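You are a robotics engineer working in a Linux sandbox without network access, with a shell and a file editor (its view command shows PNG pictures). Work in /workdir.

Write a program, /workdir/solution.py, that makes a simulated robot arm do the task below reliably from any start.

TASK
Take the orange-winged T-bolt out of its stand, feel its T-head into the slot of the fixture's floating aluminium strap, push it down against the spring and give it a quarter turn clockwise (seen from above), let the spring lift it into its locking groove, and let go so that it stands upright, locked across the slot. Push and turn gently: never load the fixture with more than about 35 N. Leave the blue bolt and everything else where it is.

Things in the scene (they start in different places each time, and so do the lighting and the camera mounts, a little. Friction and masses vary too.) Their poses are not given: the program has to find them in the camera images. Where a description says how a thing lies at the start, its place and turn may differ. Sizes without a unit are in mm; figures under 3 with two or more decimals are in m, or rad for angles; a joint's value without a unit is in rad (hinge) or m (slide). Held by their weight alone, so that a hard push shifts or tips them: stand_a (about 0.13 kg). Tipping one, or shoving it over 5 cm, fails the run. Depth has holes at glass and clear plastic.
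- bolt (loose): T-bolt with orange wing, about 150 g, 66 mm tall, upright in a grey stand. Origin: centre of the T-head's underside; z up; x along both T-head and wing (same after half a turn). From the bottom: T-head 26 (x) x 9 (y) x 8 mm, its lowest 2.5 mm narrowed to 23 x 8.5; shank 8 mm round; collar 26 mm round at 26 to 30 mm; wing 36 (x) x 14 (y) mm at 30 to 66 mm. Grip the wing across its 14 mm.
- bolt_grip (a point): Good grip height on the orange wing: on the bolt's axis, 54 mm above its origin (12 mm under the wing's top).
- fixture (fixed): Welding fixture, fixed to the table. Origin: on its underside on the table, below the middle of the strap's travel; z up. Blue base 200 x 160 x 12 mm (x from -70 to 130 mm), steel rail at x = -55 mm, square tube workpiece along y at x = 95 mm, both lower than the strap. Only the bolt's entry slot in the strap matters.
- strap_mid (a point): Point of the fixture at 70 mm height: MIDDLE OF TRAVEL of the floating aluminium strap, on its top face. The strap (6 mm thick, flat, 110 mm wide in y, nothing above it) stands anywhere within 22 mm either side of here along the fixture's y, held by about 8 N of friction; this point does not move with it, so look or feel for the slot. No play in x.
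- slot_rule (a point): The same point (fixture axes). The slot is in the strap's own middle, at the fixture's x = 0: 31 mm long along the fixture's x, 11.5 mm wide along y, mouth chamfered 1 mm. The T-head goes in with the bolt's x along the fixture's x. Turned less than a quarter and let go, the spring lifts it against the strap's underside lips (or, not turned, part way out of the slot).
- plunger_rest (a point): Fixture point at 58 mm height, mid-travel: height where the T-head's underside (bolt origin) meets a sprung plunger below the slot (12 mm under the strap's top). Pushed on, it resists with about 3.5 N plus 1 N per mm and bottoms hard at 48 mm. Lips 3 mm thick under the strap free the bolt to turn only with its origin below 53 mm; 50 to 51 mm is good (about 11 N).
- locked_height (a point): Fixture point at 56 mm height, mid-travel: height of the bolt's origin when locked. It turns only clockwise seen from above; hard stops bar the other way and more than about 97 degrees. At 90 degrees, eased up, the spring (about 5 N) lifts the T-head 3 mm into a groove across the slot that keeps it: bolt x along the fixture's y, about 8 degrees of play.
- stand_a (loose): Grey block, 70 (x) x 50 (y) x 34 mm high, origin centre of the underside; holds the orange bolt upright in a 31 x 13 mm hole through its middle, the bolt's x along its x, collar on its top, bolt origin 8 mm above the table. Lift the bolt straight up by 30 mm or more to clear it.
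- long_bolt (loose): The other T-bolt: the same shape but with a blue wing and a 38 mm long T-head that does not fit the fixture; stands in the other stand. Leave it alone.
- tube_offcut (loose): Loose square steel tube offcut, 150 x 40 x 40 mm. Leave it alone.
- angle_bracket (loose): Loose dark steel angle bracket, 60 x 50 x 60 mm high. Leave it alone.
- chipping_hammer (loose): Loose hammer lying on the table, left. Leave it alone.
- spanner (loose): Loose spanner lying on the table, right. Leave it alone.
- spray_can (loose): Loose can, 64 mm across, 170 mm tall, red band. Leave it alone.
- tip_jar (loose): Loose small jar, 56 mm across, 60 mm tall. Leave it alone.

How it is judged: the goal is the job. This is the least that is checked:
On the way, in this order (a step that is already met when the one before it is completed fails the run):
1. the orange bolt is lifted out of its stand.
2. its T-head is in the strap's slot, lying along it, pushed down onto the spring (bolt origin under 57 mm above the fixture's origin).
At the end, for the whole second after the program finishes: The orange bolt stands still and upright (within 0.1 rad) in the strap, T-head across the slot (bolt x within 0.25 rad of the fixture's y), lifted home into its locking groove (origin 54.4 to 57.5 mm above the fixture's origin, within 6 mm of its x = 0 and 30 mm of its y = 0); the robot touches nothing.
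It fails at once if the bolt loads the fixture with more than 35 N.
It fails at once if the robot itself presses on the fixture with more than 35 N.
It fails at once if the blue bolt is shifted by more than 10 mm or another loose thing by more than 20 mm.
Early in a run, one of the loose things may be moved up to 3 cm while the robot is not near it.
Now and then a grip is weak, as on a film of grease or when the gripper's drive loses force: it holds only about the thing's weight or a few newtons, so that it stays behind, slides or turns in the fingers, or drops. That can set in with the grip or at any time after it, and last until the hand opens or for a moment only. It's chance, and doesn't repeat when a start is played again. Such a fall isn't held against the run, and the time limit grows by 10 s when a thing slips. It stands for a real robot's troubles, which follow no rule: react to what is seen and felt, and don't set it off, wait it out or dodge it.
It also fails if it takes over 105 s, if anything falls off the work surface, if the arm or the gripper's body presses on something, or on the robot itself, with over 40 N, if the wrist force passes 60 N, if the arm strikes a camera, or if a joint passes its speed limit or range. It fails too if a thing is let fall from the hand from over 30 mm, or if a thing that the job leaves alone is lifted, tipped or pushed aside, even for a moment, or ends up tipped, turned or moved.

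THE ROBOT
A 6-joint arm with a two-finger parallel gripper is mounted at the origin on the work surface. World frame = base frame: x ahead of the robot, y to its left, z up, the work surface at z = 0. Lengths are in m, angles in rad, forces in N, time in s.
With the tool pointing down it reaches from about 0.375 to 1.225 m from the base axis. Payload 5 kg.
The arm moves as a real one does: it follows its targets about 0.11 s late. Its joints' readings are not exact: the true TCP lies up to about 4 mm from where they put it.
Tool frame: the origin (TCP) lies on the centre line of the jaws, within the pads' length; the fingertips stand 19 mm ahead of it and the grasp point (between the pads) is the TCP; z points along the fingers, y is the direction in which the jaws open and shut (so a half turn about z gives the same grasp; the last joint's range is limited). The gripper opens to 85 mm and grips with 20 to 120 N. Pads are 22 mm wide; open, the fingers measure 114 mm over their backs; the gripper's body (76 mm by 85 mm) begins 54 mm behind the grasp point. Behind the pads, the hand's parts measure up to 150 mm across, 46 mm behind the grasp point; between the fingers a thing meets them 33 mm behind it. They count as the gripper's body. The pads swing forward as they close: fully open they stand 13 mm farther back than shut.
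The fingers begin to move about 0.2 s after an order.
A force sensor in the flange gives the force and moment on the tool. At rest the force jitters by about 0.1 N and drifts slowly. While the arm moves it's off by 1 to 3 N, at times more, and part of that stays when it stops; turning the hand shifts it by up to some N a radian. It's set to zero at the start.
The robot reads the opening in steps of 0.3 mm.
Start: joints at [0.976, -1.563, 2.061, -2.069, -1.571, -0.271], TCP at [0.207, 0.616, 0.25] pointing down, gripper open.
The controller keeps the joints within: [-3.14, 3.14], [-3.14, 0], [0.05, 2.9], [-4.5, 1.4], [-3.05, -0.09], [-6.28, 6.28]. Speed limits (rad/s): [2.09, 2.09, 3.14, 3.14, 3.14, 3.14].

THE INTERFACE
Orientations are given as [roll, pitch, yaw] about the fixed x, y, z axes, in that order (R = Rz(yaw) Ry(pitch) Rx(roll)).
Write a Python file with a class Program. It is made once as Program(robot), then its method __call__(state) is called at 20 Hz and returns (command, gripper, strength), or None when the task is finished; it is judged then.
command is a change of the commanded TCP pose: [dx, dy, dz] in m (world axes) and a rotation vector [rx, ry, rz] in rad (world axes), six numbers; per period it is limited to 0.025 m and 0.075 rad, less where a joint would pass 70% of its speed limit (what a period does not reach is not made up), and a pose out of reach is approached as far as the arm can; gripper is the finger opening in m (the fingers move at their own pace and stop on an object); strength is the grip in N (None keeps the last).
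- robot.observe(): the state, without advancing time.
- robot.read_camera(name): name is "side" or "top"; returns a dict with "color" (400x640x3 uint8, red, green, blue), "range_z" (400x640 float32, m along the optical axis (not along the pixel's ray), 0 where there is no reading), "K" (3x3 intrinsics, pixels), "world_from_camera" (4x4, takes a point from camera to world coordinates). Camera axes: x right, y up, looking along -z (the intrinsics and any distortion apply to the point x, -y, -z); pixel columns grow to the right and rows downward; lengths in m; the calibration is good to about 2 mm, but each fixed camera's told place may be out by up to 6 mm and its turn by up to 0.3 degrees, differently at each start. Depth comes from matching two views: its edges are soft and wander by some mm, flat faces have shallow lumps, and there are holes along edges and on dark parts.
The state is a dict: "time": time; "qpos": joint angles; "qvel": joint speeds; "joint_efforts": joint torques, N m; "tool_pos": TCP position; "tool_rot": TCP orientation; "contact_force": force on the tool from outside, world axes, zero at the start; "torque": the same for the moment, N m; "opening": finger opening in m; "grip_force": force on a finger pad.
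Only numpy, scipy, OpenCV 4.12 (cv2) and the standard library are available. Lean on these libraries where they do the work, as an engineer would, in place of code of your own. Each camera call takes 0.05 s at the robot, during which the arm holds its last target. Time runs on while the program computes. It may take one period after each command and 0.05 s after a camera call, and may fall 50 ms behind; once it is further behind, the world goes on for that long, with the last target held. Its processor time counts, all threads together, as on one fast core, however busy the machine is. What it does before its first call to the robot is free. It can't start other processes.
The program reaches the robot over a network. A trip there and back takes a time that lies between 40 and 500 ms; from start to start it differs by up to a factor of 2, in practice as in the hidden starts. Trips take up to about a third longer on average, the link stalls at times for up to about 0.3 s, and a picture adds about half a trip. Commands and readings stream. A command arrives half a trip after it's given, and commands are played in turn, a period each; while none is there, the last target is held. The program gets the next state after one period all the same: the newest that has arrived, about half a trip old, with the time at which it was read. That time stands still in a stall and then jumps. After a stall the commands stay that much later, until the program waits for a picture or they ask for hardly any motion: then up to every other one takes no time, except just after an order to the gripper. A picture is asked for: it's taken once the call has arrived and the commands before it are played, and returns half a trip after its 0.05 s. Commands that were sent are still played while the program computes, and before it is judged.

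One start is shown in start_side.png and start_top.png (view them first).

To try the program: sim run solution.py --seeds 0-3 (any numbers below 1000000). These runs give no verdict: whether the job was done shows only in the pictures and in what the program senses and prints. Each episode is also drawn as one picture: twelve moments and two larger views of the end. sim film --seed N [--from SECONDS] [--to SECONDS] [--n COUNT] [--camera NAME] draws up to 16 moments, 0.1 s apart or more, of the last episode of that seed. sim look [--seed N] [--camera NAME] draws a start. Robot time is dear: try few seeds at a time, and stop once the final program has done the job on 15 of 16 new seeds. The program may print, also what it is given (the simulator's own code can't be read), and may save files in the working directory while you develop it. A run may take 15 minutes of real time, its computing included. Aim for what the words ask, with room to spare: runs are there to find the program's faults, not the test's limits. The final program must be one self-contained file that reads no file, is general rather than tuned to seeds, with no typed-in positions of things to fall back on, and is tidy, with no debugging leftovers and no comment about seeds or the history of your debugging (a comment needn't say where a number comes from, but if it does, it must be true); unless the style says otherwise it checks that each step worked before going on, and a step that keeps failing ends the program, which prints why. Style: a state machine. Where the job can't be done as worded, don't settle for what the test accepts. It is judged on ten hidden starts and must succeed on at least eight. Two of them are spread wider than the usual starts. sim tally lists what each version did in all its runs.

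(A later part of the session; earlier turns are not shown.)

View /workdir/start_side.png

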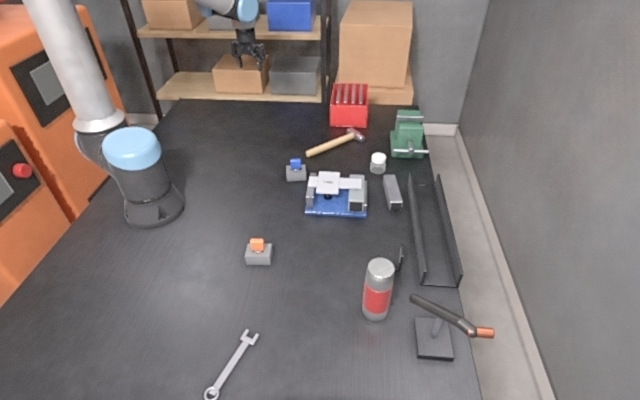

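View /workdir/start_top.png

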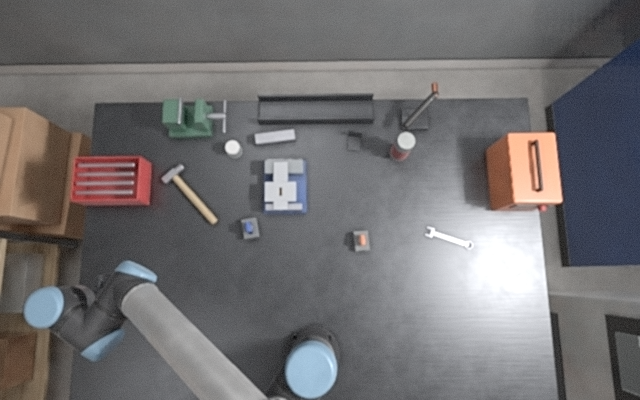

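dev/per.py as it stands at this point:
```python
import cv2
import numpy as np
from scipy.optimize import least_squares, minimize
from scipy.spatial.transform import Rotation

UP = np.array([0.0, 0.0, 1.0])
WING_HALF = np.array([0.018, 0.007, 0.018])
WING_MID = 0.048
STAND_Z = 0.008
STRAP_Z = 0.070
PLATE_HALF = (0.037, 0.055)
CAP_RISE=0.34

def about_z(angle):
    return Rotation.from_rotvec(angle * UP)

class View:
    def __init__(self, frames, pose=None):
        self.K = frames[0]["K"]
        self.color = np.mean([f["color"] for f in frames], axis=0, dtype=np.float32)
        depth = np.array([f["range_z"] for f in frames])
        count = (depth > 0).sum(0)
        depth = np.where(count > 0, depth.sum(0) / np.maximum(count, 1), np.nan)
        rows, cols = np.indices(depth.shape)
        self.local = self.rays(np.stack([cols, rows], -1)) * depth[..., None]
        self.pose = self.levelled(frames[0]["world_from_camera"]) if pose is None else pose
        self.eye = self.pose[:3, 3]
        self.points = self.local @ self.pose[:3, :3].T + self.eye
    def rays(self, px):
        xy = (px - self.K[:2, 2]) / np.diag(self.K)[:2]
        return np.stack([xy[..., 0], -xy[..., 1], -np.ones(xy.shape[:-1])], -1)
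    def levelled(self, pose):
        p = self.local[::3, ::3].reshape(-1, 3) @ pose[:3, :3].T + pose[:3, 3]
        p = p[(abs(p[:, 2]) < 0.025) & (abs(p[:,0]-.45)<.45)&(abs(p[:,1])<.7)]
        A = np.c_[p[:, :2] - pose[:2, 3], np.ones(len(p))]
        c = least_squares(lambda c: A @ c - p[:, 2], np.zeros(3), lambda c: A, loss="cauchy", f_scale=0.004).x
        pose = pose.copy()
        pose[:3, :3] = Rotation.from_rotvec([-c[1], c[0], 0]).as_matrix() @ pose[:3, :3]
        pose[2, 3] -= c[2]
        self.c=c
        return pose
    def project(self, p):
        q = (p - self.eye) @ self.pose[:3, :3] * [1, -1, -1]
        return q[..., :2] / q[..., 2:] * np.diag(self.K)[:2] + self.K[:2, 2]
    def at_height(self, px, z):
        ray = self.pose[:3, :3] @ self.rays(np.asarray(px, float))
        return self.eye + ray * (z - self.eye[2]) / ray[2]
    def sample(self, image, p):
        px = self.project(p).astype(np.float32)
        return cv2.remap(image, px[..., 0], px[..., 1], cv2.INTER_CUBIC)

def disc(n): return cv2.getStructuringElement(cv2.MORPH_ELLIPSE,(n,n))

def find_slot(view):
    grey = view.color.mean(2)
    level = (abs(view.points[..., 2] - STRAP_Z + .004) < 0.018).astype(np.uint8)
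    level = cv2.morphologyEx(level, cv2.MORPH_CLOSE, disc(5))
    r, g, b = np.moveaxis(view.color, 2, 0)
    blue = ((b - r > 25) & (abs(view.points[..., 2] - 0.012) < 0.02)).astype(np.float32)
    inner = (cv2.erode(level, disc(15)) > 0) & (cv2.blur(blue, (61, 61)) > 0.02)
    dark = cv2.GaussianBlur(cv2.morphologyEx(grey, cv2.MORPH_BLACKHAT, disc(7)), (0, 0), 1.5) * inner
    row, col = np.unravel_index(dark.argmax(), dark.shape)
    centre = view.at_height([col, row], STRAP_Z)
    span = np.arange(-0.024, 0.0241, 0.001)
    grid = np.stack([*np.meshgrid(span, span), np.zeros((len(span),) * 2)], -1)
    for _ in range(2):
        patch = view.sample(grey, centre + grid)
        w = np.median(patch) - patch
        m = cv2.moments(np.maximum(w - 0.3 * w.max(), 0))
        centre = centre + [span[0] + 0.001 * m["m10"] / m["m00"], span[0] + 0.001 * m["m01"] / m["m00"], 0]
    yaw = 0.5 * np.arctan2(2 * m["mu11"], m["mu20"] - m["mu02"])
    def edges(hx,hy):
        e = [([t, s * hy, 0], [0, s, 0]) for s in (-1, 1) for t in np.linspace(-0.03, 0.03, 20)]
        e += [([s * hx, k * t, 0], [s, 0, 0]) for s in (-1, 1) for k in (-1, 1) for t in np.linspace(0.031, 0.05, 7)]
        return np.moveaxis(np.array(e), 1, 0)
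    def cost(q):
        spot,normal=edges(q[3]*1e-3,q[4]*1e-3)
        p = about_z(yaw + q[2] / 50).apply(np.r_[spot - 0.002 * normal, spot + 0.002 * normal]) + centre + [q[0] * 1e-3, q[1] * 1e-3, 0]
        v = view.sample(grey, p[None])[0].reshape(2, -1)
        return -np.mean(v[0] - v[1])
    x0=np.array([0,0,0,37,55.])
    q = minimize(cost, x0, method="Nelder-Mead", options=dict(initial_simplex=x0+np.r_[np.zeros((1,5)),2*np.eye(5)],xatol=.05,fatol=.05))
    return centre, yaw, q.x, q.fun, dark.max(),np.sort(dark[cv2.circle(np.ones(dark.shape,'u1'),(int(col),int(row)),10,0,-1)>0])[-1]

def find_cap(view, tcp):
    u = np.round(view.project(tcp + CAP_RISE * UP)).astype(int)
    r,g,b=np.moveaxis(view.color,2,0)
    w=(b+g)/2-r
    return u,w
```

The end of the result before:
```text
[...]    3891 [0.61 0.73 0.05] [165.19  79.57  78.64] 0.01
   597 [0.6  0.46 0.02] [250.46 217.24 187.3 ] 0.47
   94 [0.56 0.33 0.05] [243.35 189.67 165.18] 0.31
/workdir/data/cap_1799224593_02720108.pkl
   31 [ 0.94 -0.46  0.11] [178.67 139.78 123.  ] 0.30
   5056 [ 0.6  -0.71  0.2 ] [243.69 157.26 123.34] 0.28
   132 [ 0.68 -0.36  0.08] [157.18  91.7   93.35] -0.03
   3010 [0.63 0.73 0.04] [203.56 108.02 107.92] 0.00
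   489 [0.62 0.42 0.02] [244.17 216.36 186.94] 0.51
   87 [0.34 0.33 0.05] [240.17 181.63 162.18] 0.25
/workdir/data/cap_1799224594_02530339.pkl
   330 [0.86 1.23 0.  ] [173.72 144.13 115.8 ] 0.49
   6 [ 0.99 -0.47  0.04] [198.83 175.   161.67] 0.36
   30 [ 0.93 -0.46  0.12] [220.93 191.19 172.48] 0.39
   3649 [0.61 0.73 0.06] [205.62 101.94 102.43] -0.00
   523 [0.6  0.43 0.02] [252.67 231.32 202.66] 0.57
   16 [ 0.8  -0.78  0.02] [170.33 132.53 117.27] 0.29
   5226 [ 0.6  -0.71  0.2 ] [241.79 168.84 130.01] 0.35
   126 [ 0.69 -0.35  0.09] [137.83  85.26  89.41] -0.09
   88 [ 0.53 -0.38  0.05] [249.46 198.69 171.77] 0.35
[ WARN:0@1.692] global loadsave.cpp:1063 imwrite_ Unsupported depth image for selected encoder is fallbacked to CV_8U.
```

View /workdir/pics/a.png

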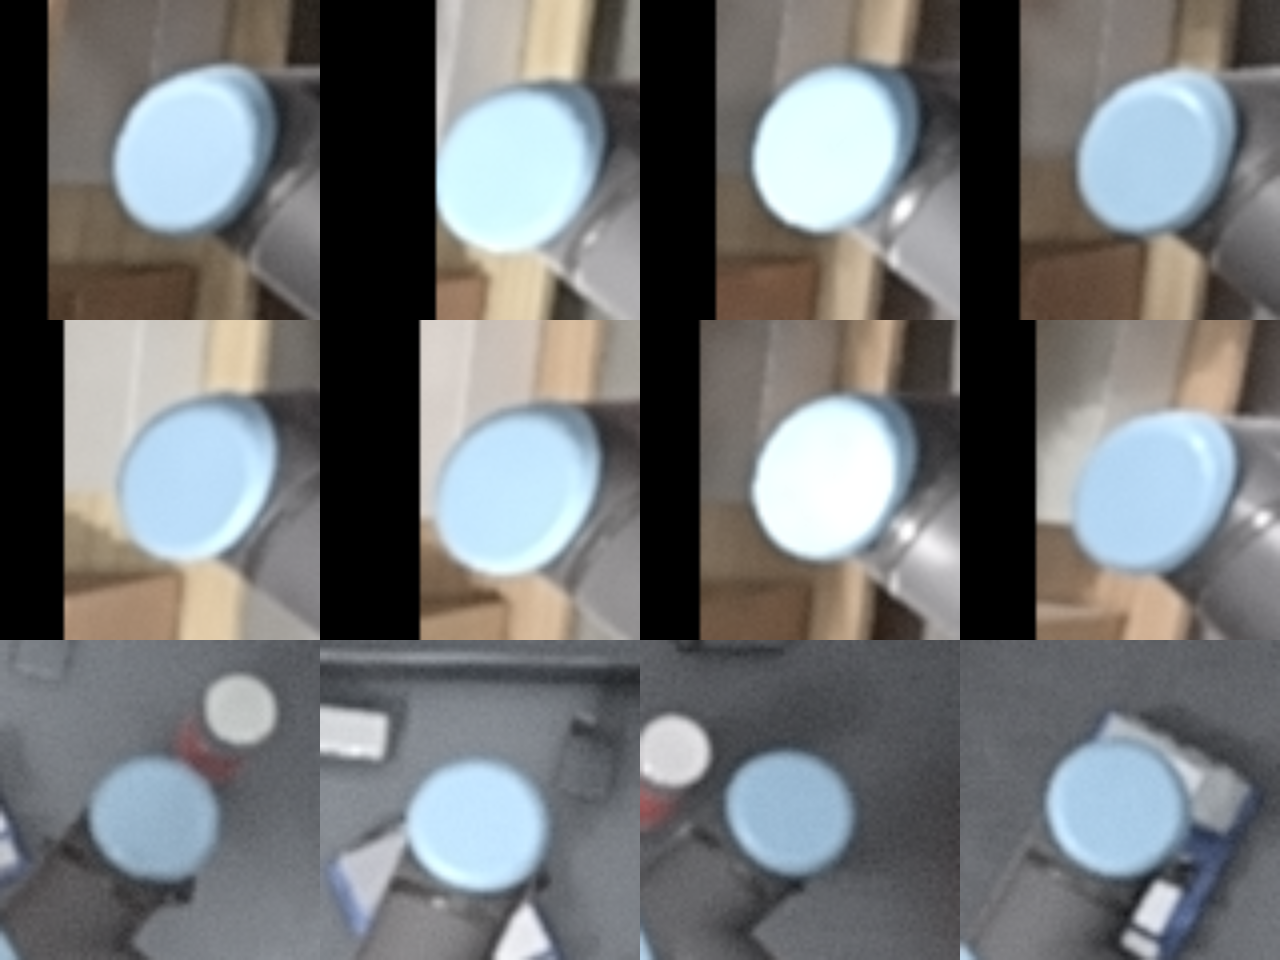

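```bash
cd /workdir; cat > solution.py <<'E'
"""Lock the orange T-bolt in the fixture's strap. Units: m, rad, N, s."""
from collections import Counter

import cv2
import numpy as np
from scipy.optimize import least_squares, minimize
from scipy.spatial.transform import Rotation

PERIOD = 0.05
UP = np.array([0.0, 0.0, 1.0])
TOOL_DOWN = Rotation.from_euler("x", np.pi)

# The bolt, in its own frame.
WING_HALF = np.array([0.018, 0.007, 0.018])
WING_MID = 0.048
GRIP_AT = 0.054

# Heights of the bolt's origin above the table.
STAND_Z = 0.008
STRAP_Z = 0.070
PLUNGER_Z = 0.058
LOCKED_Z = 0.056
TURN_Z = 0.0505

PLATE_HALF = (0.037, 0.057)   # the strap's wide middle as the camera sees it

# The robot.
CAP_RISE = 0.315              # the wrist's round cap, behind the TCP on the tool axis
CAP_RADIUS = 0.043
SENSOR_RISE = 0.255           # the point that moments are given about, behind the TCP
FINGERTIP = 0.019
PAD_HALF = 0.011
TRAVEL_Z = 0.25
STRENGTH = 60.0
LEAD = 0.0012                 # how far a target may run ahead of the hand while feeling
TURN_FORCE = 11.0


def about_z(angle):
    return Rotation.from_rotvec(angle * UP)


def heading(rot):
    """Bearing of a frame's x axis."""
    x = rot.as_matrix()[:, 0]
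    return np.arctan2(x[1], x[0])


def nearest(angle, reference, period=np.pi):
    """The angle, give or take whole periods, that is nearest to the reference."""
    return angle + period * np.round((reference - angle) / period)


def at_height(point, z):
    return np.array([point[0], point[1], z])


def disc(size):
    return cv2.getStructuringElement(cv2.MORPH_ELLIPSE, (size, size))


# ------------------------------------------------------------------ seeing

class View:
    """The mean of some frames of one camera."""

    def __init__(self, frames, pose=None):
        self.focal = np.diag(frames[0]["K"])[:2]
        self.principal = frames[0]["K"][:2, 2]
        self.color = np.mean([f["color"] for f in frames], axis=0, dtype=np.float32)
        self.orange = self.color[..., 0] - self.color[..., 2]
        if pose is None:
            depth = np.array([f["range_z"] for f in frames])
            count = (depth > 0).sum(0)
            depth = np.where(count > 0, depth.sum(0) / np.maximum(count, 1), np.nan)
            pixels = np.stack(np.indices(depth.shape)[::-1], -1)
            local = self.rays(pixels) * depth[..., None]
            pose = self.levelled(frames[0]["world_from_camera"], local)
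            self.points = local @ pose[:3, :3].T + pose[:3, 3]
        self.pose = pose
        self.eye = pose[:3, 3]

    def rays(self, pixels):
        xy = (pixels - self.principal) / self.focal
        return np.stack([xy[..., 0], -xy[..., 1], -np.ones(xy.shape[:-1])], -1)

    @staticmethod
    def levelled(pose, local):
        """The camera pose, corrected so that the table lies at z = 0."""
        p = local[::3, ::3].reshape(-1, 3) @ pose[:3, :3].T + pose[:3, 3]
        p = p[(abs(p[:, 2]) < 0.025) & (p[:, 0] > 0) & (np.hypot(p[:, 0], p[:, 1]) < 0.9)]
        rows = np.c_[p[:, :2] - pose[:2, 3], np.ones(len(p))]
        slope_x, slope_y, rise = least_squares(lambda c: rows @ c - p[:, 2], np.zeros(3), lambda c: rows,
                                               loss="cauchy", f_scale=0.004).x
        pose = pose.copy()
        pose[:3, :3] = Rotation.from_rotvec([-slope_y, slope_x, 0]).as_matrix() @ pose[:3, :3]
        pose[2, 3] -= rise
        return pose

    def project(self, points):
        q = (points - self.eye) @ self.pose[:3, :3] * [1, -1, -1]
        return q[..., :2] / q[..., 2:] * self.focal + self.principal

    def unproject(self, pixel, z):
        ray = self.pose[:3, :3] @ self.rays(np.asarray(pixel, float))
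        return self.eye + ray * (z - self.eye[2]) / ray[2]

    def sample(self, image, points):
        """Image values at a 2-D array of world points."""
        pixels = self.project(points).astype(np.float32)
        return cv2.remap(image, pixels[..., 0], pixels[..., 1], cv2.INTER_CUBIC, borderMode=cv2.BORDER_REPLICATE)


def find_slot(view):
    """Centre and bearing of the slot: a dark mark in a wide face at strap height, over a blue base."""
    grey, z = view.color.mean(2), view.points[..., 2]
    face = cv2.morphologyEx((abs(z - STRAP_Z + 0.004) < 0.018).astype(np.uint8), cv2.MORPH_CLOSE, disc(5))
    base = ((view.orange < -20) & (abs(z - 0.012) < 0.02)).astype(np.float32)
    inner = (cv2.erode(face, disc(15)) > 0) & (cv2.blur(base, (61, 61)) > 0.01)
    dark = cv2.GaussianBlur(cv2.morphologyEx(grey, cv2.MORPH_BLACKHAT, disc(7)), (0, 0), 1.5) * inner
    _, contrast, _, pixel = cv2.minMaxLoc(dark)
    if contrast < 15:
        return None
    centre = view.unproject(pixel, STRAP_Z)
    span = np.linspace(-0.024, 0.024, 49)
    grid = np.stack([*np.meshgrid(span, span), np.zeros((49, 49))], -1)
    for _ in range(2):
        patch = view.sample(grey, centre + grid)
        weight = np.median(patch) - patch
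        weight = np.maximum(weight - 0.3 * weight.max(), 0)
        centre = centre + np.average(grid, axis=(0, 1), weights=weight)
    m = cv2.moments(weight)
    yaw = 0.5 * np.arctan2(2 * m["mu11"], m["mu20"] - m["mu02"])

    # The plate's outline is longer than the slot's, so it gives the better bearing.
    edges = [([t, s * PLATE_HALF[1], 0], [0, s, 0]) for s in (-1, 1) for t in np.linspace(-0.03, 0.03, 20)]
    edges += [([s * PLATE_HALF[0], k * t, 0], [s, 0, 0])
              for s in (-1, 1) for k in (-1, 1) for t in np.linspace(0.031, 0.05, 7)]
    spot, outward = np.moveaxis(np.array(edges), 1, 0)
    probes = np.array([spot - 0.002 * outward, spot + 0.002 * outward])

    def misfit(q):
        inside, outside = view.sample(grey, probes @ about_z(yaw + q[2]).as_matrix().T + centre + [q[0], q[1], 0])
        return np.mean(outside - inside)

    simplex = np.r_[np.zeros((1, 3)), np.diag([0.002, 0.002, 0.04])]
    q = minimize(misfit, np.zeros(3), method="Nelder-Mead", options={"initial_simplex": simplex, "fatol": 0.02}).x
    return centre + [q[0] / 2, q[1] / 2, 0], yaw + q[2]


def find_cap(view, tcp):
    """How far from its true place the top camera sees things near the hand, from the wrist's round cap."""
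    angles = np.linspace(0, 2 * np.pi, 72, endpoint=False)
    spokes = np.c_[np.cos(angles), np.sin(angles), np.zeros(72)]
    rows = np.c_[spokes[:, :2], np.ones(72)]
    shift, radius = np.zeros(3), CAP_RADIUS
    for reach in (0.014, 0.006, 0.004):
        radii = radius + np.arange(-reach, reach, 0.0002)
        strip = view.sample(view.color, tcp + CAP_RISE * UP + shift + spokes[:, None] * radii[:, None])
        change = np.linalg.norm(np.gradient(cv2.blur(strip, (9, 1)), axis=1), axis=2)
        rim = radii[change.argmax(1)]
        fit = least_squares(lambda c: rows @ c - rim, [0, 0, radius], lambda c: rows, loss="cauchy", f_scale=0.001)
        shift, radius = shift + [fit.x[0], fit.x[1], 0], fit.x[2]
    sound = np.mean(abs(fit.fun) < 0.0015) > 0.5 and abs(radius - CAP_RADIUS) < 0.004
    return shift if sound else None


def wing_skin():
    """Points on the wing's faces, about its middle, with their normals times their areas."""
    points, patches = [], []
    for axis in range(3):
        ticks = [((np.arange(n) + 0.5) * 2 / n - 1) * half for n, half in zip((8, 4, 8), WING_HALF)]
        for sign in (-1, 1):
            ticks[axis] = [sign * WING_HALF[axis]]
            face = np.stack(np.meshgrid(*ticks), -1).reshape(-1, 3)
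            area = 4 * WING_HALF.prod() / WING_HALF[axis] / len(face)
            points.append(face)
            patches.append(np.tile(sign * area * np.eye(3)[axis], (len(face), 1)))
    return np.concatenate(points), np.concatenate(patches)


SKIN, SKIN_PATCHES = wing_skin()


class WingMatch:
    """Compares the orange in a window of a view with a blurred drawing of the wing."""
    BLUR = 1.3
    HALF = 16

    def __init__(self, view, near):
        self.view = view
        limit = np.array(view.orange.shape[::-1]) - self.HALF - 1
        col, row = np.clip(np.round(view.project(near)), self.HALF, limit).astype(int)
        span = np.arange(-self.HALF, self.HALF + 1)
        self.cols, self.rows = col + span, row + span
        window = view.orange[np.ix_(self.rows, self.cols)]
        self.seen = np.maximum(window - np.median(window), 0).ravel()
        self.seen = self.seen / max(np.linalg.norm(self.seen), 100)

    def residual(self, middle, rot, shown=None):
        points, patches = rot.apply(SKIN) + middle, rot.apply(SKIN_PATCHES)
        sight = self.view.eye - points
        light = 0.75 + 0.25 * np.maximum(patches[:, 2], 0) / np.linalg.norm(patches, axis=1)
        weight = np.maximum((patches * sight).sum(1), 0) * light
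        if shown:
            weight = weight * shown(points, sight)
        u, v = self.view.project(points).T
        across = np.exp(-0.5 * ((self.cols - u[:, None]) / self.BLUR) ** 2)
        down = np.exp(-0.5 * ((self.rows - v[:, None]) / self.BLUR) ** 2)
        drawn = ((down.T * weight) @ across).ravel()
        return drawn / (np.linalg.norm(drawn) + 1e-12) - self.seen


def fit_wing(view, middle, rot):
    """Slide and turn the wing in the level until it matches. Returns middle, rotation and misfit (0 to 1)."""
    match = WingMatch(view, middle)

    def pose(q):
        return middle + [q[0], q[1], 0], about_z(q[2]) * rot

    fit = least_squares(lambda q: match.residual(*pose(q)), np.zeros(3), x_scale=[0.003, 0.003, 0.2], max_nfev=15)
    return *pose(fit.x), fit.cost


def find_wing(view):
    """Rough middle of the wing: the largest low orange patch that is small enough to be it."""
    count, labels, stats, _ = cv2.connectedComponentsWithStats((view.orange - np.median(view.orange) > 30).astype(np.uint8))
    found, most = None, 0
    for k in range(1, count):
        if not 25 < stats[k, cv2.CC_STAT_AREA] < 260:
            continue
        patch = labels == k
        core = patch & (view.orange > 0.7 * view.orange[patch].max()) & np.isfinite(view.points[..., 2])
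        if not core.any():
            continue
        red, green, blue = view.color[core].mean(0)
        place = np.median(view.points[core], 0)
        amount = view.orange[patch].sum()
        if 0.15 < (green - blue) / (red - blue) < 0.45 and -0.01 < place[2] < 0.15 \
                and np.hypot(*place[:2]) < 0.95 and amount > most:
            rows, cols = np.nonzero(patch)
            found, most = (np.average(np.c_[cols, rows], 0, view.orange[patch]), place[2]), amount
    return found


def slide_in_hand(view, tcp, rot, error):
    """How far the wing hangs below its place between the pads; None if it is not to be made out."""
    tcp = tcp + error
    middle = tcp - (GRIP_AT - WING_MID) * UP
    match = WingMatch(view, middle - 0.008 * UP)

    def shown(points, sight):
        p, ray = rot.apply(points - tcp, inverse=True), rot.apply(sight, inverse=True)
        clear = np.ones(len(p))
        for face in (WING_HALF[1], WING_HALF[1] + 0.008):
            hit = p + ray * ((face - p[:, 1] * np.sign(ray[:, 1])) / abs(ray[:, 1]))[:, None]
            outside = np.maximum(abs(hit[:, 0]) - PAD_HALF, hit[:, 2] - FINGERTIP)
            clear = np.minimum(clear, np.clip(0.5 + outside / 0.0045, 0, 1))
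        return clear

    def residual(q):
        return match.residual(middle + rot.apply([q[0], 0, q[1]]), rot, shown)

    fits = [least_squares(residual, [0, start], x_scale=0.003, max_nfev=12) for start in (0.0, 0.015)]
    fit = min(fits, key=lambda f: f.cost)
    print("inhand", fit.x * 1e3, fit.cost)
    return fit.x[1] if fit.cost < 0.3 else None


# ------------------------------------------------------------------ moving and feeling

class Arm:
    """The commanded pose and the motions made of it. Motions are generators that yield once a period."""

    def __init__(self, state):
        self.time = -1.0
        self.sense(state)
        self.target, self.aim = self.pos.copy(), self.rot
        self.sent = self.target.copy(), self.aim
        self.jaws = self.opening
        self.zero = np.zeros(6)
        self.tip = np.array([0, 0, GRIP_AT])   # the bolt's origin in the tool frame

    def sense(self, state):
        self.fresh = state["time"] > self.time
        self.time = state["time"]
        self.pos = np.array(state["tool_pos"])
        self.rot = Rotation.from_euler("xyz", state["tool_rot"])
        self.wrench = np.r_[state["contact_force"], state["torque"]]
        self.opening = state["opening"]

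    def order(self):
        step = np.r_[self.target - self.sent[0], (self.aim * self.sent[1].inv()).as_rotvec()]
        self.sent = self.target.copy(), self.aim
        return step, self.jaws, STRENGTH

    @property
    def press(self):
        """Upward force on the tool."""
        return self.wrench[2] - self.zero[2]

    @property
    def side(self):
        """Level force on the bolt's head, taken from the moment, which drifts less than the force."""
        lever = self.rot.apply(self.tip + SENSOR_RISE * UP)
        moment = self.wrench[3:] - self.zero[3:]
        return np.array([moment[1] + lever[0] * self.press, lever[1] * self.press - moment[0], 0]) / lever[2]

    @property
    def twist(self):
        return self.wrench[5] - self.zero[5]

    def wait(self, seconds):
        """Hold still, and return the mean wrench."""
        end, readings = self.time + seconds, []
        while self.time < end:
            yield
            readings.append(self.wrench)
        return np.mean(readings, 0)

    def tare(self):
        self.zero = yield from self.wait(0.25)

    def settle(self, within=0.0005):
        end = self.time + 1.0
        while self.time < end and (np.linalg.norm(self.target - self.pos) > within
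                                   or (self.aim * self.rot.inv()).magnitude() > 0.01):
            yield

    def move(self, goal, aim=None, speed=0.3):
        """Smooth move in cylinder coordinates, so that long moves swing round the base."""
        first = self.aim
        turn = np.zeros(3) if aim is None else (aim * first.inv()).as_rotvec()
        a, b = (np.array([np.hypot(p[0], p[1]), np.arctan2(p[1], p[0]), p[2]]) for p in (self.target, goal))
        length = np.linalg.norm((b - a) * [1, max(a[0], b[0]), 1])
        seconds = max(length / speed, np.linalg.norm(turn) / 0.9, abs(b[1] - a[1]) / 0.8, 2 * np.sqrt(length), 0.1)
        for t in np.linspace(0, 1, int(np.ceil(seconds / PERIOD)) + 1)[1:]:
            share = t * t * (3 - 2 * t)
            radius, bearing, z = a + share * (b - a)
            self.target = np.array([radius * np.cos(bearing), radius * np.sin(bearing), z])
            self.aim = Rotation.from_rotvec(share * turn) * first
            yield

    def creep(self, direction, lead=LEAD, speed=0.006):
        """One period of a feeling move. Limiting the lead limits the force, however late the readings are."""
        ahead = (self.target - self.pos) @ direction
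        self.target = self.target + direction * np.clip(lead - ahead, -speed * PERIOD, speed * PERIOD)

    def give_way(self, slack=1.0):
        """One period of yielding to the side force."""
        force = np.linalg.norm(self.side)
        if self.fresh and force > slack:
            self.target = self.target + self.side / force * min(0.0003 * (force - slack), 0.004) * PERIOD

    def halt(self, direction, lead=0.0):
        """Take back the part of a feeling move that has not been made yet."""
        self.target = self.target + direction * (lead - (self.target - self.pos) @ direction)

    def feel_wall(self, direction, reach):
        """Creep sideways up to a wall. Returns its place along the direction, or None."""
        start, end = self.pos @ direction, self.time + 1.5 + reach / 0.002
        while self.side @ direction > -3.0:
            if self.pos @ direction > start + reach or self.time > end:
                self.halt(direction)
                return None
            self.creep(direction)
            yield
        self.halt(direction)
        return self.pos @ direction

    def set_jaws(self, opening):
        """Order an opening and wait until the fingers have come to rest."""
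        self.jaws = opening
        yield from self.wait(0.55)
        last = np.inf
        while abs(self.opening - last) > 0.0005:
            last = self.opening
            yield from self.wait(0.12)


# ------------------------------------------------------------------ the job

class Program:
    """State machine. Each state is a generator method that returns the next state."""
    MAX_ENTRIES = 6

    def __init__(self, robot):
        self.robot = robot
        self.arm = None
        self.entries = Counter()
        self.step = None
        self.holding = False
        self.slot = None              # the slot's centre as the top camera sees it
        self.slot_yaw = None
        self.error = np.zeros(3)      # top camera's place for a thing minus the robot's

    def __call__(self, state):
        if self.arm is None:
            self.arm = Arm(state)
            self.home = self.arm.pos.copy(), self.arm.rot
            self.enter(self.survey)
        else:
            self.arm.sense(state)
        if self.holding and self.arm.opening < 0.007:
            self.enter(self.retry("the bolt has left the hand", self.withdraw))
            self.holding = False
        while self.step is not None:
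            try:
                next(self.step)
                return self.arm.order()
            except StopIteration as finished:
                self.enter(finished.value)
        return None

    def enter(self, state):
        self.step = None
        if state is None:
            return
        self.entries[state.__name__] += 1
        if self.entries[state.__name__] > self.MAX_ENTRIES:
            print(f"Giving up: '{state.__name__}' was tried {self.MAX_ENTRIES} times; last fault: {self.fault}.")
            return
        print(f"{self.arm.time:5.1f} s  {state.__name__}")
        self.step = state()

    def retry(self, fault, state):
        self.fault = fault
        print(f"{self.arm.time:5.1f} s    {fault}")
        return state

    def look(self, name, frames=1, pose=None):
        view = View([self.robot.read_camera(name) for _ in range(frames)], pose)
        self.arm.sense(self.robot.observe())
        return view

    def calibrate(self):
        error = find_cap(self.look("top", pose=self.top.pose), self.arm.pos)
        print("cap", error)
        if error is not None:
            self.error = error

    def clear_height(self, a, b):
        """Lowest TCP height at which hand and bolt pass over all that stands between two places."""
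        p = self.top.points[::2, ::2].reshape(-1, 3)
        p = p[(p[:, 2] > 0.09) & (p[:, 2] < 0.19) & (np.hypot(p[:, 0], p[:, 1]) > 0.3)]
        way = (b - a)[:2]
        share = np.clip((p[:, :2] - a[:2]) @ way / (way @ way + 1e-9), 0, 1)
        near = np.linalg.norm(p[:, :2] - a[:2] - share[:, None] * way, axis=1) < 0.13
        return TRAVEL_Z if near.sum() > 5 else STRAP_Z + GRIP_AT + 0.035

    @property
    def depth(self):
        """How far the bolt's origin is under the strap's top."""
        return self.strap_level - self.arm.pos[2]

    # ---- states

    def survey(self):
        """Find the slot and the bolt, with the arm out of the way."""
        yield from self.arm.settle()
        self.top, self.side = self.look("top", 2), self.look("side")
        spot = find_wing(self.top)
        if spot is None:
            return self.retry("the orange bolt is not to be seen", self.survey)
        pixel, height = spot
        place = self.top.unproject(pixel, height)
        self.in_slot = self.slot is not None and height > 0.09 and np.linalg.norm((place - self.slot)[:2]) < 0.03
        if not self.in_slot:
            slot = find_slot(self.top)
            if slot is not None:
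                self.slot, self.slot_yaw = slot
            elif self.slot is None:
                return self.retry("the slot is not to be seen", self.survey)
        z = (LOCKED_Z if self.in_slot else STAND_Z) + WING_MID
        fits = [fit_wing(self.top, self.top.unproject(pixel, z + 0.008) - 0.008 * UP, about_z(yaw))
                for yaw in (0.0, 1.05, 2.1)]
        self.wing, self.wing_rot, misfit = min(fits, key=lambda fit: fit[2])
        self.side_fit = fit_wing(self.side, self.wing, self.wing_rot)
        print("slot", self.slot * 1e3, self.slot_yaw, "wing", self.wing * 1e3, heading(self.wing_rot), misfit, height)
        print("side", self.side_fit[0] * 1e3, heading(self.side_fit[1]), self.side_fit[2])
        if self.in_slot:
            turned = abs(nearest(heading(self.wing_rot) - self.slot_yaw, 0))
            if self.seated and turned > np.pi / 2 - 0.25:
                print("The bolt is locked.")
                return None
            self.fault = "the bolt stands in the slot but is not locked"
        return self.approach

    def approach(self):
        """Hover over the bolt, calibrate the cameras there and make sure it has not been moved."""
        arm = self.arm
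        self.seated = False
        arm.jaws = 0.040
        aim = about_z(nearest(heading(self.wing_rot), self.slot_yaw - 0.5 * self.in_slot)) * TOOL_DOWN
        yield from arm.move(at_height(self.wing - self.error, TRAVEL_Z), aim)
        yield from arm.move(self.wing - self.error + 0.085 * UP)
        yield from arm.settle()
        self.calibrate()
        before, rot, misfit = self.side_fit
        if misfit < 0.2:
            now, _, misfit = fit_wing(self.look("side", pose=self.side.pose), before, rot)
            print("moved", (now - before) * 1e3, misfit)
            if misfit > 0.3 or np.linalg.norm(now - before) > 0.003:
                return self.retry("the bolt has been moved", self.withdraw)
            self.side_error = before - self.wing + self.error
        else:
            self.side_error = np.zeros(3)
        return self.grasp

    def grasp(self):
        arm = self.arm
        grip = self.wing - self.error + (GRIP_AT - WING_MID) * UP
        yield from arm.move(grip + 0.05 * UP)
        yield from arm.move(grip, speed=0.06)
        yield from arm.settle()
        yield from arm.tare()
        yield from arm.set_jaws(0.0)
        if abs(arm.opening - 2 * WING_HALF[1]) > 0.003:
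            return self.retry("the fingers did not close on the wing", self.withdraw)
        self.holding = True
        self.strap_level = STRAP_Z + GRIP_AT
        return self.push if self.in_slot else self.lift

    def lift(self):
        arm = self.arm
        yield from arm.move(at_height(arm.target, self.clear_height(arm.target, self.slot)), speed=0.12)
        yield from arm.settle(0.02)
        return self.carry

    def carry(self):
        """Bring the head just over the slot, minding how the bolt sits in the hand."""
        arm = self.arm
        aim = about_z(nearest(self.slot_yaw, heading(arm.aim))) * TOOL_DOWN
        yield from arm.move(at_height(self.slot - self.error, arm.target[2]), aim, speed=0.25)
        yield from arm.move(at_height(arm.target, STRAP_Z + GRIP_AT + 0.035))
        yield from arm.settle()
        self.calibrate()
        slide = slide_in_hand(self.look("side", pose=self.side.pose), arm.pos, arm.rot, self.side_error)
        gap = 0.025 if slide is None else 0.004
        if slide is not None and slide > 0.003:
            self.strap_level += slide
        yield from arm.move(at_height(self.slot - self.error, self.strap_level + gap), speed=0.05)
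        yield from arm.settle()
        yield from arm.tare()
        return self.insert

    def insert(self):
        """Lower the head by feel until it is well inside the slot or is held up."""
        arm = self.arm
        lowest, since = arm.pos[2], arm.time
        while self.depth < 0.009:
            if arm.pos[2] < lowest - 0.0003:
                lowest, since = arm.pos[2], arm.time
            if arm.time > since + 0.9:
                return self.retry("the head stands on the strap", self.search)
            arm.creep(-UP, LEAD if arm.press < 2.5 else 0.0005)
            arm.give_way()
            yield
        return self.push

    def search(self):
        """Slide the head over the strap, lane by lane across the slot, until it finds the opening."""
        arm = self.arm
        along, across = about_z(self.slot_yaw).as_matrix().T[:2]
        arm.halt(-UP, 0.0003)
        yield from arm.wait(0.4)
        origin = arm.target.copy()
        way = [(0, 6), (0, -7), (6, -7), (6, 7), (-6, 7), (-6, -12), (0, -12), (0, 12), (12, 12), (12, -12), (-12, -12), (-12, 12)]
        for x, y in way:
            goal = origin + 0.001 * (x * along + y * across)
            direction = (goal - arm.target) / np.linalg.norm(goal - arm.target)
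            while (goal - arm.target) @ direction > 0:
                if arm.press < 1.5 or -arm.side @ direction > 3 + 0.5 * arm.press:
                    arm.halt(direction, 0.0008 if arm.press < 1.5 else -0.0008)
                    return self.centre
                arm.creep(direction, 0.0016)
                yield
        return self.retry("the slot was not found by feel", None)

    def centre(self):
        """With the head's tip in the opening, feel for the slot's ends and go to the middle."""
        arm = self.arm
        along = about_z(self.slot_yaw).as_matrix()[:, 0]
        level, end = arm.pos[2], arm.time + 1.5
        while arm.pos[2] > level - 0.002 and arm.time < end:
            arm.creep(-UP, 0.0008 if arm.press < 2.5 else 0.0002)
            arm.give_way()
            yield
        arm.halt(-UP, -0.0003)
        start = arm.target @ along
        far = yield from arm.feel_wall(along, 0.011)
        near = None if far is None else (yield from arm.feel_wall(-along, 0.011))
        middle = start if near is None else (far - near) / 2
        print("centre", far, near, middle - start)
        yield from arm.move(arm.target + along * (middle - arm.target @ along))
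        yield from arm.settle()
        return self.insert

    def push(self):
        """Press the bolt down on the spring until it is under the lips."""
        arm = self.arm
        press, end = 0.0, arm.time + 10
        while press < TURN_FORCE + 2 and (press < TURN_FORCE - 1.5 or self.depth < STRAP_Z - TURN_Z):
            if self.depth > 0.030 or arm.time > end:
                return self.retry("the spring was not felt", self.withdraw)
            arm.creep(-UP, LEAD + 0.00002 * arm.press)
            arm.give_way()
            yield
            press += 0.5 * (arm.press - press)
        arm.halt(-UP, 0.0005)
        yield from arm.wait(0.4)
        print("push", self.depth, arm.press, arm.side)
        if self.depth < 0.015:
            return self.retry("the bolt stuck on its way down", self.withdraw)
        return self.turn

    def turn(self):
        """Quarter turn clockwise, keeping the spring pressed and yielding sideways."""
        arm = self.arm
        yaw = first = heading(arm.aim)
        goal = nearest(self.slot_yaw - np.pi / 2, yaw - 0.9)
        press, end = arm.press, arm.time + 15
        while nearest(heading(arm.rot), yaw, 2 * np.pi) > goal + 0.005:
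            now = nearest(heading(arm.rot), yaw, 2 * np.pi)
            if abs(arm.twist) > 0.4 or arm.time > end:
                arm.aim = about_z(now + 0.03) * TOOL_DOWN
                return self.retry("the bolt would not turn", self.withdraw)
            press += 0.3 * (arm.press - press)
            if press < TURN_FORCE - 2.5:
                arm.creep(-UP, 0.0009)
            elif np.linalg.norm(arm.side) < 8:
                lead = 0.05 if now > first - 0.16 else 0.16
                yaw = max(goal, yaw - 0.5 * PERIOD, min(yaw, now - lead))
                arm.aim = about_z(yaw) * TOOL_DOWN
            arm.give_way(2.0)
            yield
        print("turn", self.depth, arm.press, arm.side, arm.twist)
        return self.seat

    def seat(self):
        """Ease up until the groove's roof takes the spring."""
        arm = self.arm
        end = arm.time + 6
        while arm.press > 1.5 and arm.time < end:
            arm.creep(UP, 0.0007 - 0.00005 * arm.press)
            arm.give_way(2.0)
            yield
        arm.halt(UP)
        print("seat", self.depth, arm.press, arm.side, arm.twist)
        self.seated = True
        return self.withdraw

    def withdraw(self):
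        """Let go and take the arm out of the cameras' way."""
        arm = self.arm
        self.holding = False
        yield from arm.set_jaws(0.040)
        yield from arm.move(at_height(arm.target, TRAVEL_Z), speed=0.15)
        yield from arm.move(*self.home)
        return self.survey
E
cat > dev/tail.py <<'E'

import pickle as _pk, os as _os
np.set_printoptions(precision=4,suppress=True,linewidth=200)
class _Rec:
    def __init__(s,r,o): s.r=r; s.o=o
    def observe(s): return s.r.observe()
    def read_camera(s,n):
        c=s.r.read_camera(n); s.o.pics.append((s.o.tag,n,c,s.r.observe())); return c
_Base=Program
class Program(_Base):
    def __init__(s,robot):
        s.log=[];s.pics=[];s.tag=''; s.saved=False
        super().__init__(_Rec(robot,s))
    def enter(s,st):
        s.tag=st.__name__ if st else 'end'; super().enter(st)
    def save(s):
        if s.saved: return
        s.saved=True
        n='/workdir/data/run_%d.pkl'%(s.pics[0][2]['world_from_camera'][0,3]*1e6)
        _pk.dump((s.log,s.pics),open(n,'wb')); print(n)
    def hook(s,st): pass
    def __call__(s,st):
        if s.arm: s.hook(st)
        try: r=super().__call__(st)
        except Exception: s.save(); raise
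        a=s.arm
        s.log.append(dict(tag=s.tag,st=st,target=a.target.copy(),yaw=heading(a.aim),press=a.press,side=a.side,twist=a.twist))
        if r is None or st['time']>103: s.save()
        return r
E
cat > dev/tail_probe.py <<'E'
_B2=Program
class Program(_B2):
    def insert(s):
        r=yield from super().insert()
        if r==s.push:
            s.tag='truth'; arm=s.arm; arm.halt(-UP); out=[]
            for d in about_z(s.slot_yaw).as_matrix().T[:2]:
                far=yield from arm.feel_wall(d,.008); near=yield from arm.feel_wall(-d,.008)
                mid=(far-near)/2; yield from arm.move(arm.target+d*(mid-arm.target@d)); yield from arm.settle(); yield from arm.wait(.3)
                print('TRUTH gap %.2f off %.2f'%((far+near)*1e3,(mid-(s.slot-s.error)@d)*1e3))
        return r
    def seat(s):
        r=yield from super().seat()
        s.tag='truth2'; arm=s.arm
        arm.target=arm.target-.0008*UP; yield from arm.wait(.5); arm.zero[3:]=arm.wrench[3:]
        d=about_z(s.slot_yaw).as_matrix()[:,0]; st=arm.target@d
        far=yield from arm.feel_wall(d,.005); near=yield from arm.feel_wall(-d,.008)
        if far and near:
            mid=(far-near)/2; print('GROOVE gap %.2f off %.2f vs start %.2f'%((far+near)*1e3,(mid-(s.slot-s.error)@d)*1e3,(mid-st)*1e3))
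            yield from arm.move(arm.target+d*(mid-arm.target@d)); yield from arm.settle()
        else: print('GROOVE',far,near)
        return r
E
cat solution.py dev/tail.py dev/tail_probe.py > dev/run.py; sim run dev/run.py --seeds 2-5
```

```text
seed 2: ran (48.97 s, 0.21 s of it while the program computed)
  peaks (forces smoothed over 0.04 s; joint_speed as a share of its limit): {'wrist_N': 16.78, 'joint_speed': 0.61}
  printed:
      0.0 s  survey
    slot [597.2387 -17.5695  70.    ] -0.41007617899018894 wing [ 558.6417 -184.3891   56.    ] 2.6245833974515804 0.053559531061590636 0.06059729459857621
    side [ 559.8687 -177.7799   56.    ] 2.633406230521504 0.016275264472038573
      0.6 s  approach
    cap [-0.002  -0.0003  0.    ]
    moved [0.1442 0.2465 0.    ] 0.01443429635583451
      5.6 s  grasp
      8.0 s  lift
      8.9 s  carry
    cap [-0.0003  0.0004  0.    ]
    inhand [-0.4757 -1.2126] 0.15081946881717495
     11.7 s  insert
     13.6 s    the head stands on the strap
     13.6 s  search
     14.6 s  centre
    centre 0.5611140117178459 -0.5525336394183207 0.0017442528982012373
     19.7 s  insert
    TRUTH gap 5.54 off 1.70
    TRUTH gap 3.03 off 3.36
     26.9 s  push
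    push 0.019496181442781715 10.595971259086161 [-1.625   0.4848 -0.    ]
     30.2 s  turn
    turn 0.01990995327382905 11.327052628787008 [-6.6519  3.0956 -0.    ] 0.1495644653062359
     35.8 s  seat
    seat 0.013817534440967144 -0.2986024400471927 [ 1.5492 -0.1502 -0.    ] 0.030936708962085138
    GROOVE gap 3.89 off -4.06 vs start -1.47
     41.5 s  withdraw
     46.5 s  survey
    slot [597.2387 -17.5695  70.    ] -0.41007617899018894 wing [599.7965 -15.993  104.    ] 1.1721154303698773 0.013202511303539392 0.10910334594136495
    side [598.2473 -10.7892 104.    ] 1.2408781874861288 0.01396379822944337
    The bolt is locked.
    /workdir/data/run_265990.pkl
seed 3: ran (55.21 s, 0.17 s of it while the program computed)
  peaks (forces smoothed over 0.04 s; joint_speed as a share of its limit): {'wrist_N': 15.2, 'joint_speed': 0.34}
  printed:
      0.0 s  survey
    slot [564.2384 -92.4999  70.    ] 0.08064698173621596 wing [ 412.8412 -236.7821   56.    ] -0.5144639610027413 0.032958530454844384 0.06451116569230453
    side [ 415.1341 -228.855    56.    ] -0.6041706978910465 0.011513361123978359
      0.8 s  approach
    cap [-0.0011  0.0051  0.    ]
    moved [ 0.4813 -0.4215  0.    ] 0.0123265917897993
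      6.4 s  grasp
      9.0 s  lift
     10.0 s  carry
    cap [-0.0013  0.0028  0.    ]
    inhand [-3.0561  5.8337] 0.09684321669838479
     13.1 s  insert
     16.9 s    the head stands on the strap
     16.9 s  search
     18.4 s  centre
    centre 0.5618248048385973 -0.5545372619058161 0.00225776149145851
     24.4 s  insert
    TRUTH gap 5.64 off 2.75
    TRUTH gap 2.91 off 4.75
     31.9 s  push
    push 0.024156520608945256 9.50644561856955 [-1.5142  0.6971 -0.    ]
     36.9 s  turn
    turn 0.024307021273621512 11.730415631583528 [-8.6269 -3.0813 -0.    ] 0.1001832052949509
     41.9 s  seat
    seat 0.01951927117404828 -0.02392784866250941 [ 1.9016 -1.0122 -0.    ] 0.0047866703550594105
    GROOVE gap 3.85 off -0.16 vs start -1.31
     47.6 s  withdraw
     52.5 s  survey
    slot [564.2384 -92.4999  70.    ] 0.08064698173621596 wing [564.6792 -90.6851 104.    ] 1.614004020924179 0.016840273791150676 0.1122162431194007
    side [566.9986 -81.807  104.    ] 1.5928290471761333 0.013522054926089218
    The bolt is locked.
    /workdir/data/run_294895.pkl
seed 4: ran (55.73 s, 0.19 s of it while the program computed)
  peaks (forces smoothed over 0.04 s; joint_speed as a share of its limit): {'wrist_N': 17.04, 'joint_speed': 0.59}
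  printed:
      0.0 s  survey
    slot [543.4132  70.9494  70.    ] -0.4237393963836399 wing [ 563.0854 -380.595    56.    ] 3.0402982707951103 0.018972450430466158 0.059662191023165834
    side [ 566.777  -381.2055   56.    ] 2.963080148595008 0.014025103166691219
      0.8 s  approach
    cap [-0.0091 -0.0016  0.    ]
    moved [ 1.024 -1.694  0.   ] 0.027583775079139245
      6.8 s  grasp
      9.5 s  lift
     11.1 s  carry
    cap [-0.0062 -0.004   0.    ]
    inhand [0.5566 4.9282] 0.32509737089400303
     15.7 s  insert
    TRUTH gap 5.52 off -0.14
    TRUTH gap 2.68 off -1.45
     31.2 s  push
    push 0.019604330267236944 9.776260118778803 [-1.5835  0.2513 -0.    ]
     35.4 s  turn
    turn 0.02025733959205407 9.707770796574088 [-8.7609  4.144  -0.    ] 0.11592162830687548
     40.9 s  seat
    seat 0.014023722013305914 0.7929533721256637 [ 1.6493  0.4584 -0.    ] -0.03171070135996795
    GROOVE gap 3.87 off -4.29 vs start -1.48
     47.7 s  withdraw
     52.9 s  survey
    slot [543.4132  70.9494  70.    ] -0.4237393963836399 wing [547.1153  72.4067 104.    ] 1.128046432365296 0.0261487089598344 0.11121122238822911
    side [546.1293  72.2513 104.    ] 1.169822791601 0.019372763157642428
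    The bolt is locked.
    /workdir/data/run_284861.pkl
seed 5: ran (51.58 s, 0.18 s of it while the program computed)
  peaks (forces smoothed over 0.04 s; joint_speed as a share of its limit): {'wrist_N': 15.18, 'joint_speed': 0.27}
  printed:
      0.0 s  survey
    slot [627.5254 -29.7094  70.    ] -0.21487911675803123 wing [343.805  329.3983  56.    ] 2.73999224262597 0.019832234775097976 0.06471853681937467
    side [336.2902 335.8264  56.    ] 2.688625582175189 0.015499962153990587
      0.7 s  approach
    cap [-0.0024  0.0013  0.    ]
    moved [ 0.9395 -0.4904  0.    ] 0.017179583800256505
      4.1 s  grasp
      6.5 s  lift
      7.4 s  carry
    cap [-0.0042  0.0009  0.    ]
    inhand [-1.5278  8.5034] 0.3476760200577116
     11.1 s  insert
     17.4 s    the head stands on the strap
     17.4 s  search
     18.7 s  centre
    centre 0.6276579783447378 -0.6203748582927872 0.00035200609623742274
     22.9 s  insert
    TRUTH gap 5.50 off 0.99
    TRUTH gap 2.87 off 5.22
     30.2 s  push
    push 0.01954190980368313 10.159399838363877 [-1.562   0.3825 -0.    ]
     33.5 s  turn
    turn 0.020051953714234752 12.30923107343435 [-10.1612   1.1528  -0.    ] -0.06873972503062664
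     38.4 s  seat
    seat 0.01365667679356354 0.5196322093256741 [ 1.2391 -1.0184 -0.    ] -0.20255853705488952
    GROOVE gap 3.95 off -3.50 vs start -1.43
     44.2 s  withdraw
     49.2 s  survey
    slot [627.5254 -29.7094  70.    ] -0.21487911675803123 wing [627.8173 -28.2369 104.    ] 1.379472557384047 0.01612946501613762 0.10958408243210882
    side [626.0311 -24.3812 104.    ] 1.380375769092189 0.012386222657569846
    The bolt is locked.
    /workdir/data/run_272010.pkl
seed 2 drawn, picture: /workdir/pics/film_14_2.png
seed 3 drawn, picture: /workdir/pics/film_14_3.png
seed 4 drawn, picture: /workdir/pics/film_14_4.png
seed 5 drawn, picture: /workdir/pics/film_14_5.png
4 run
```

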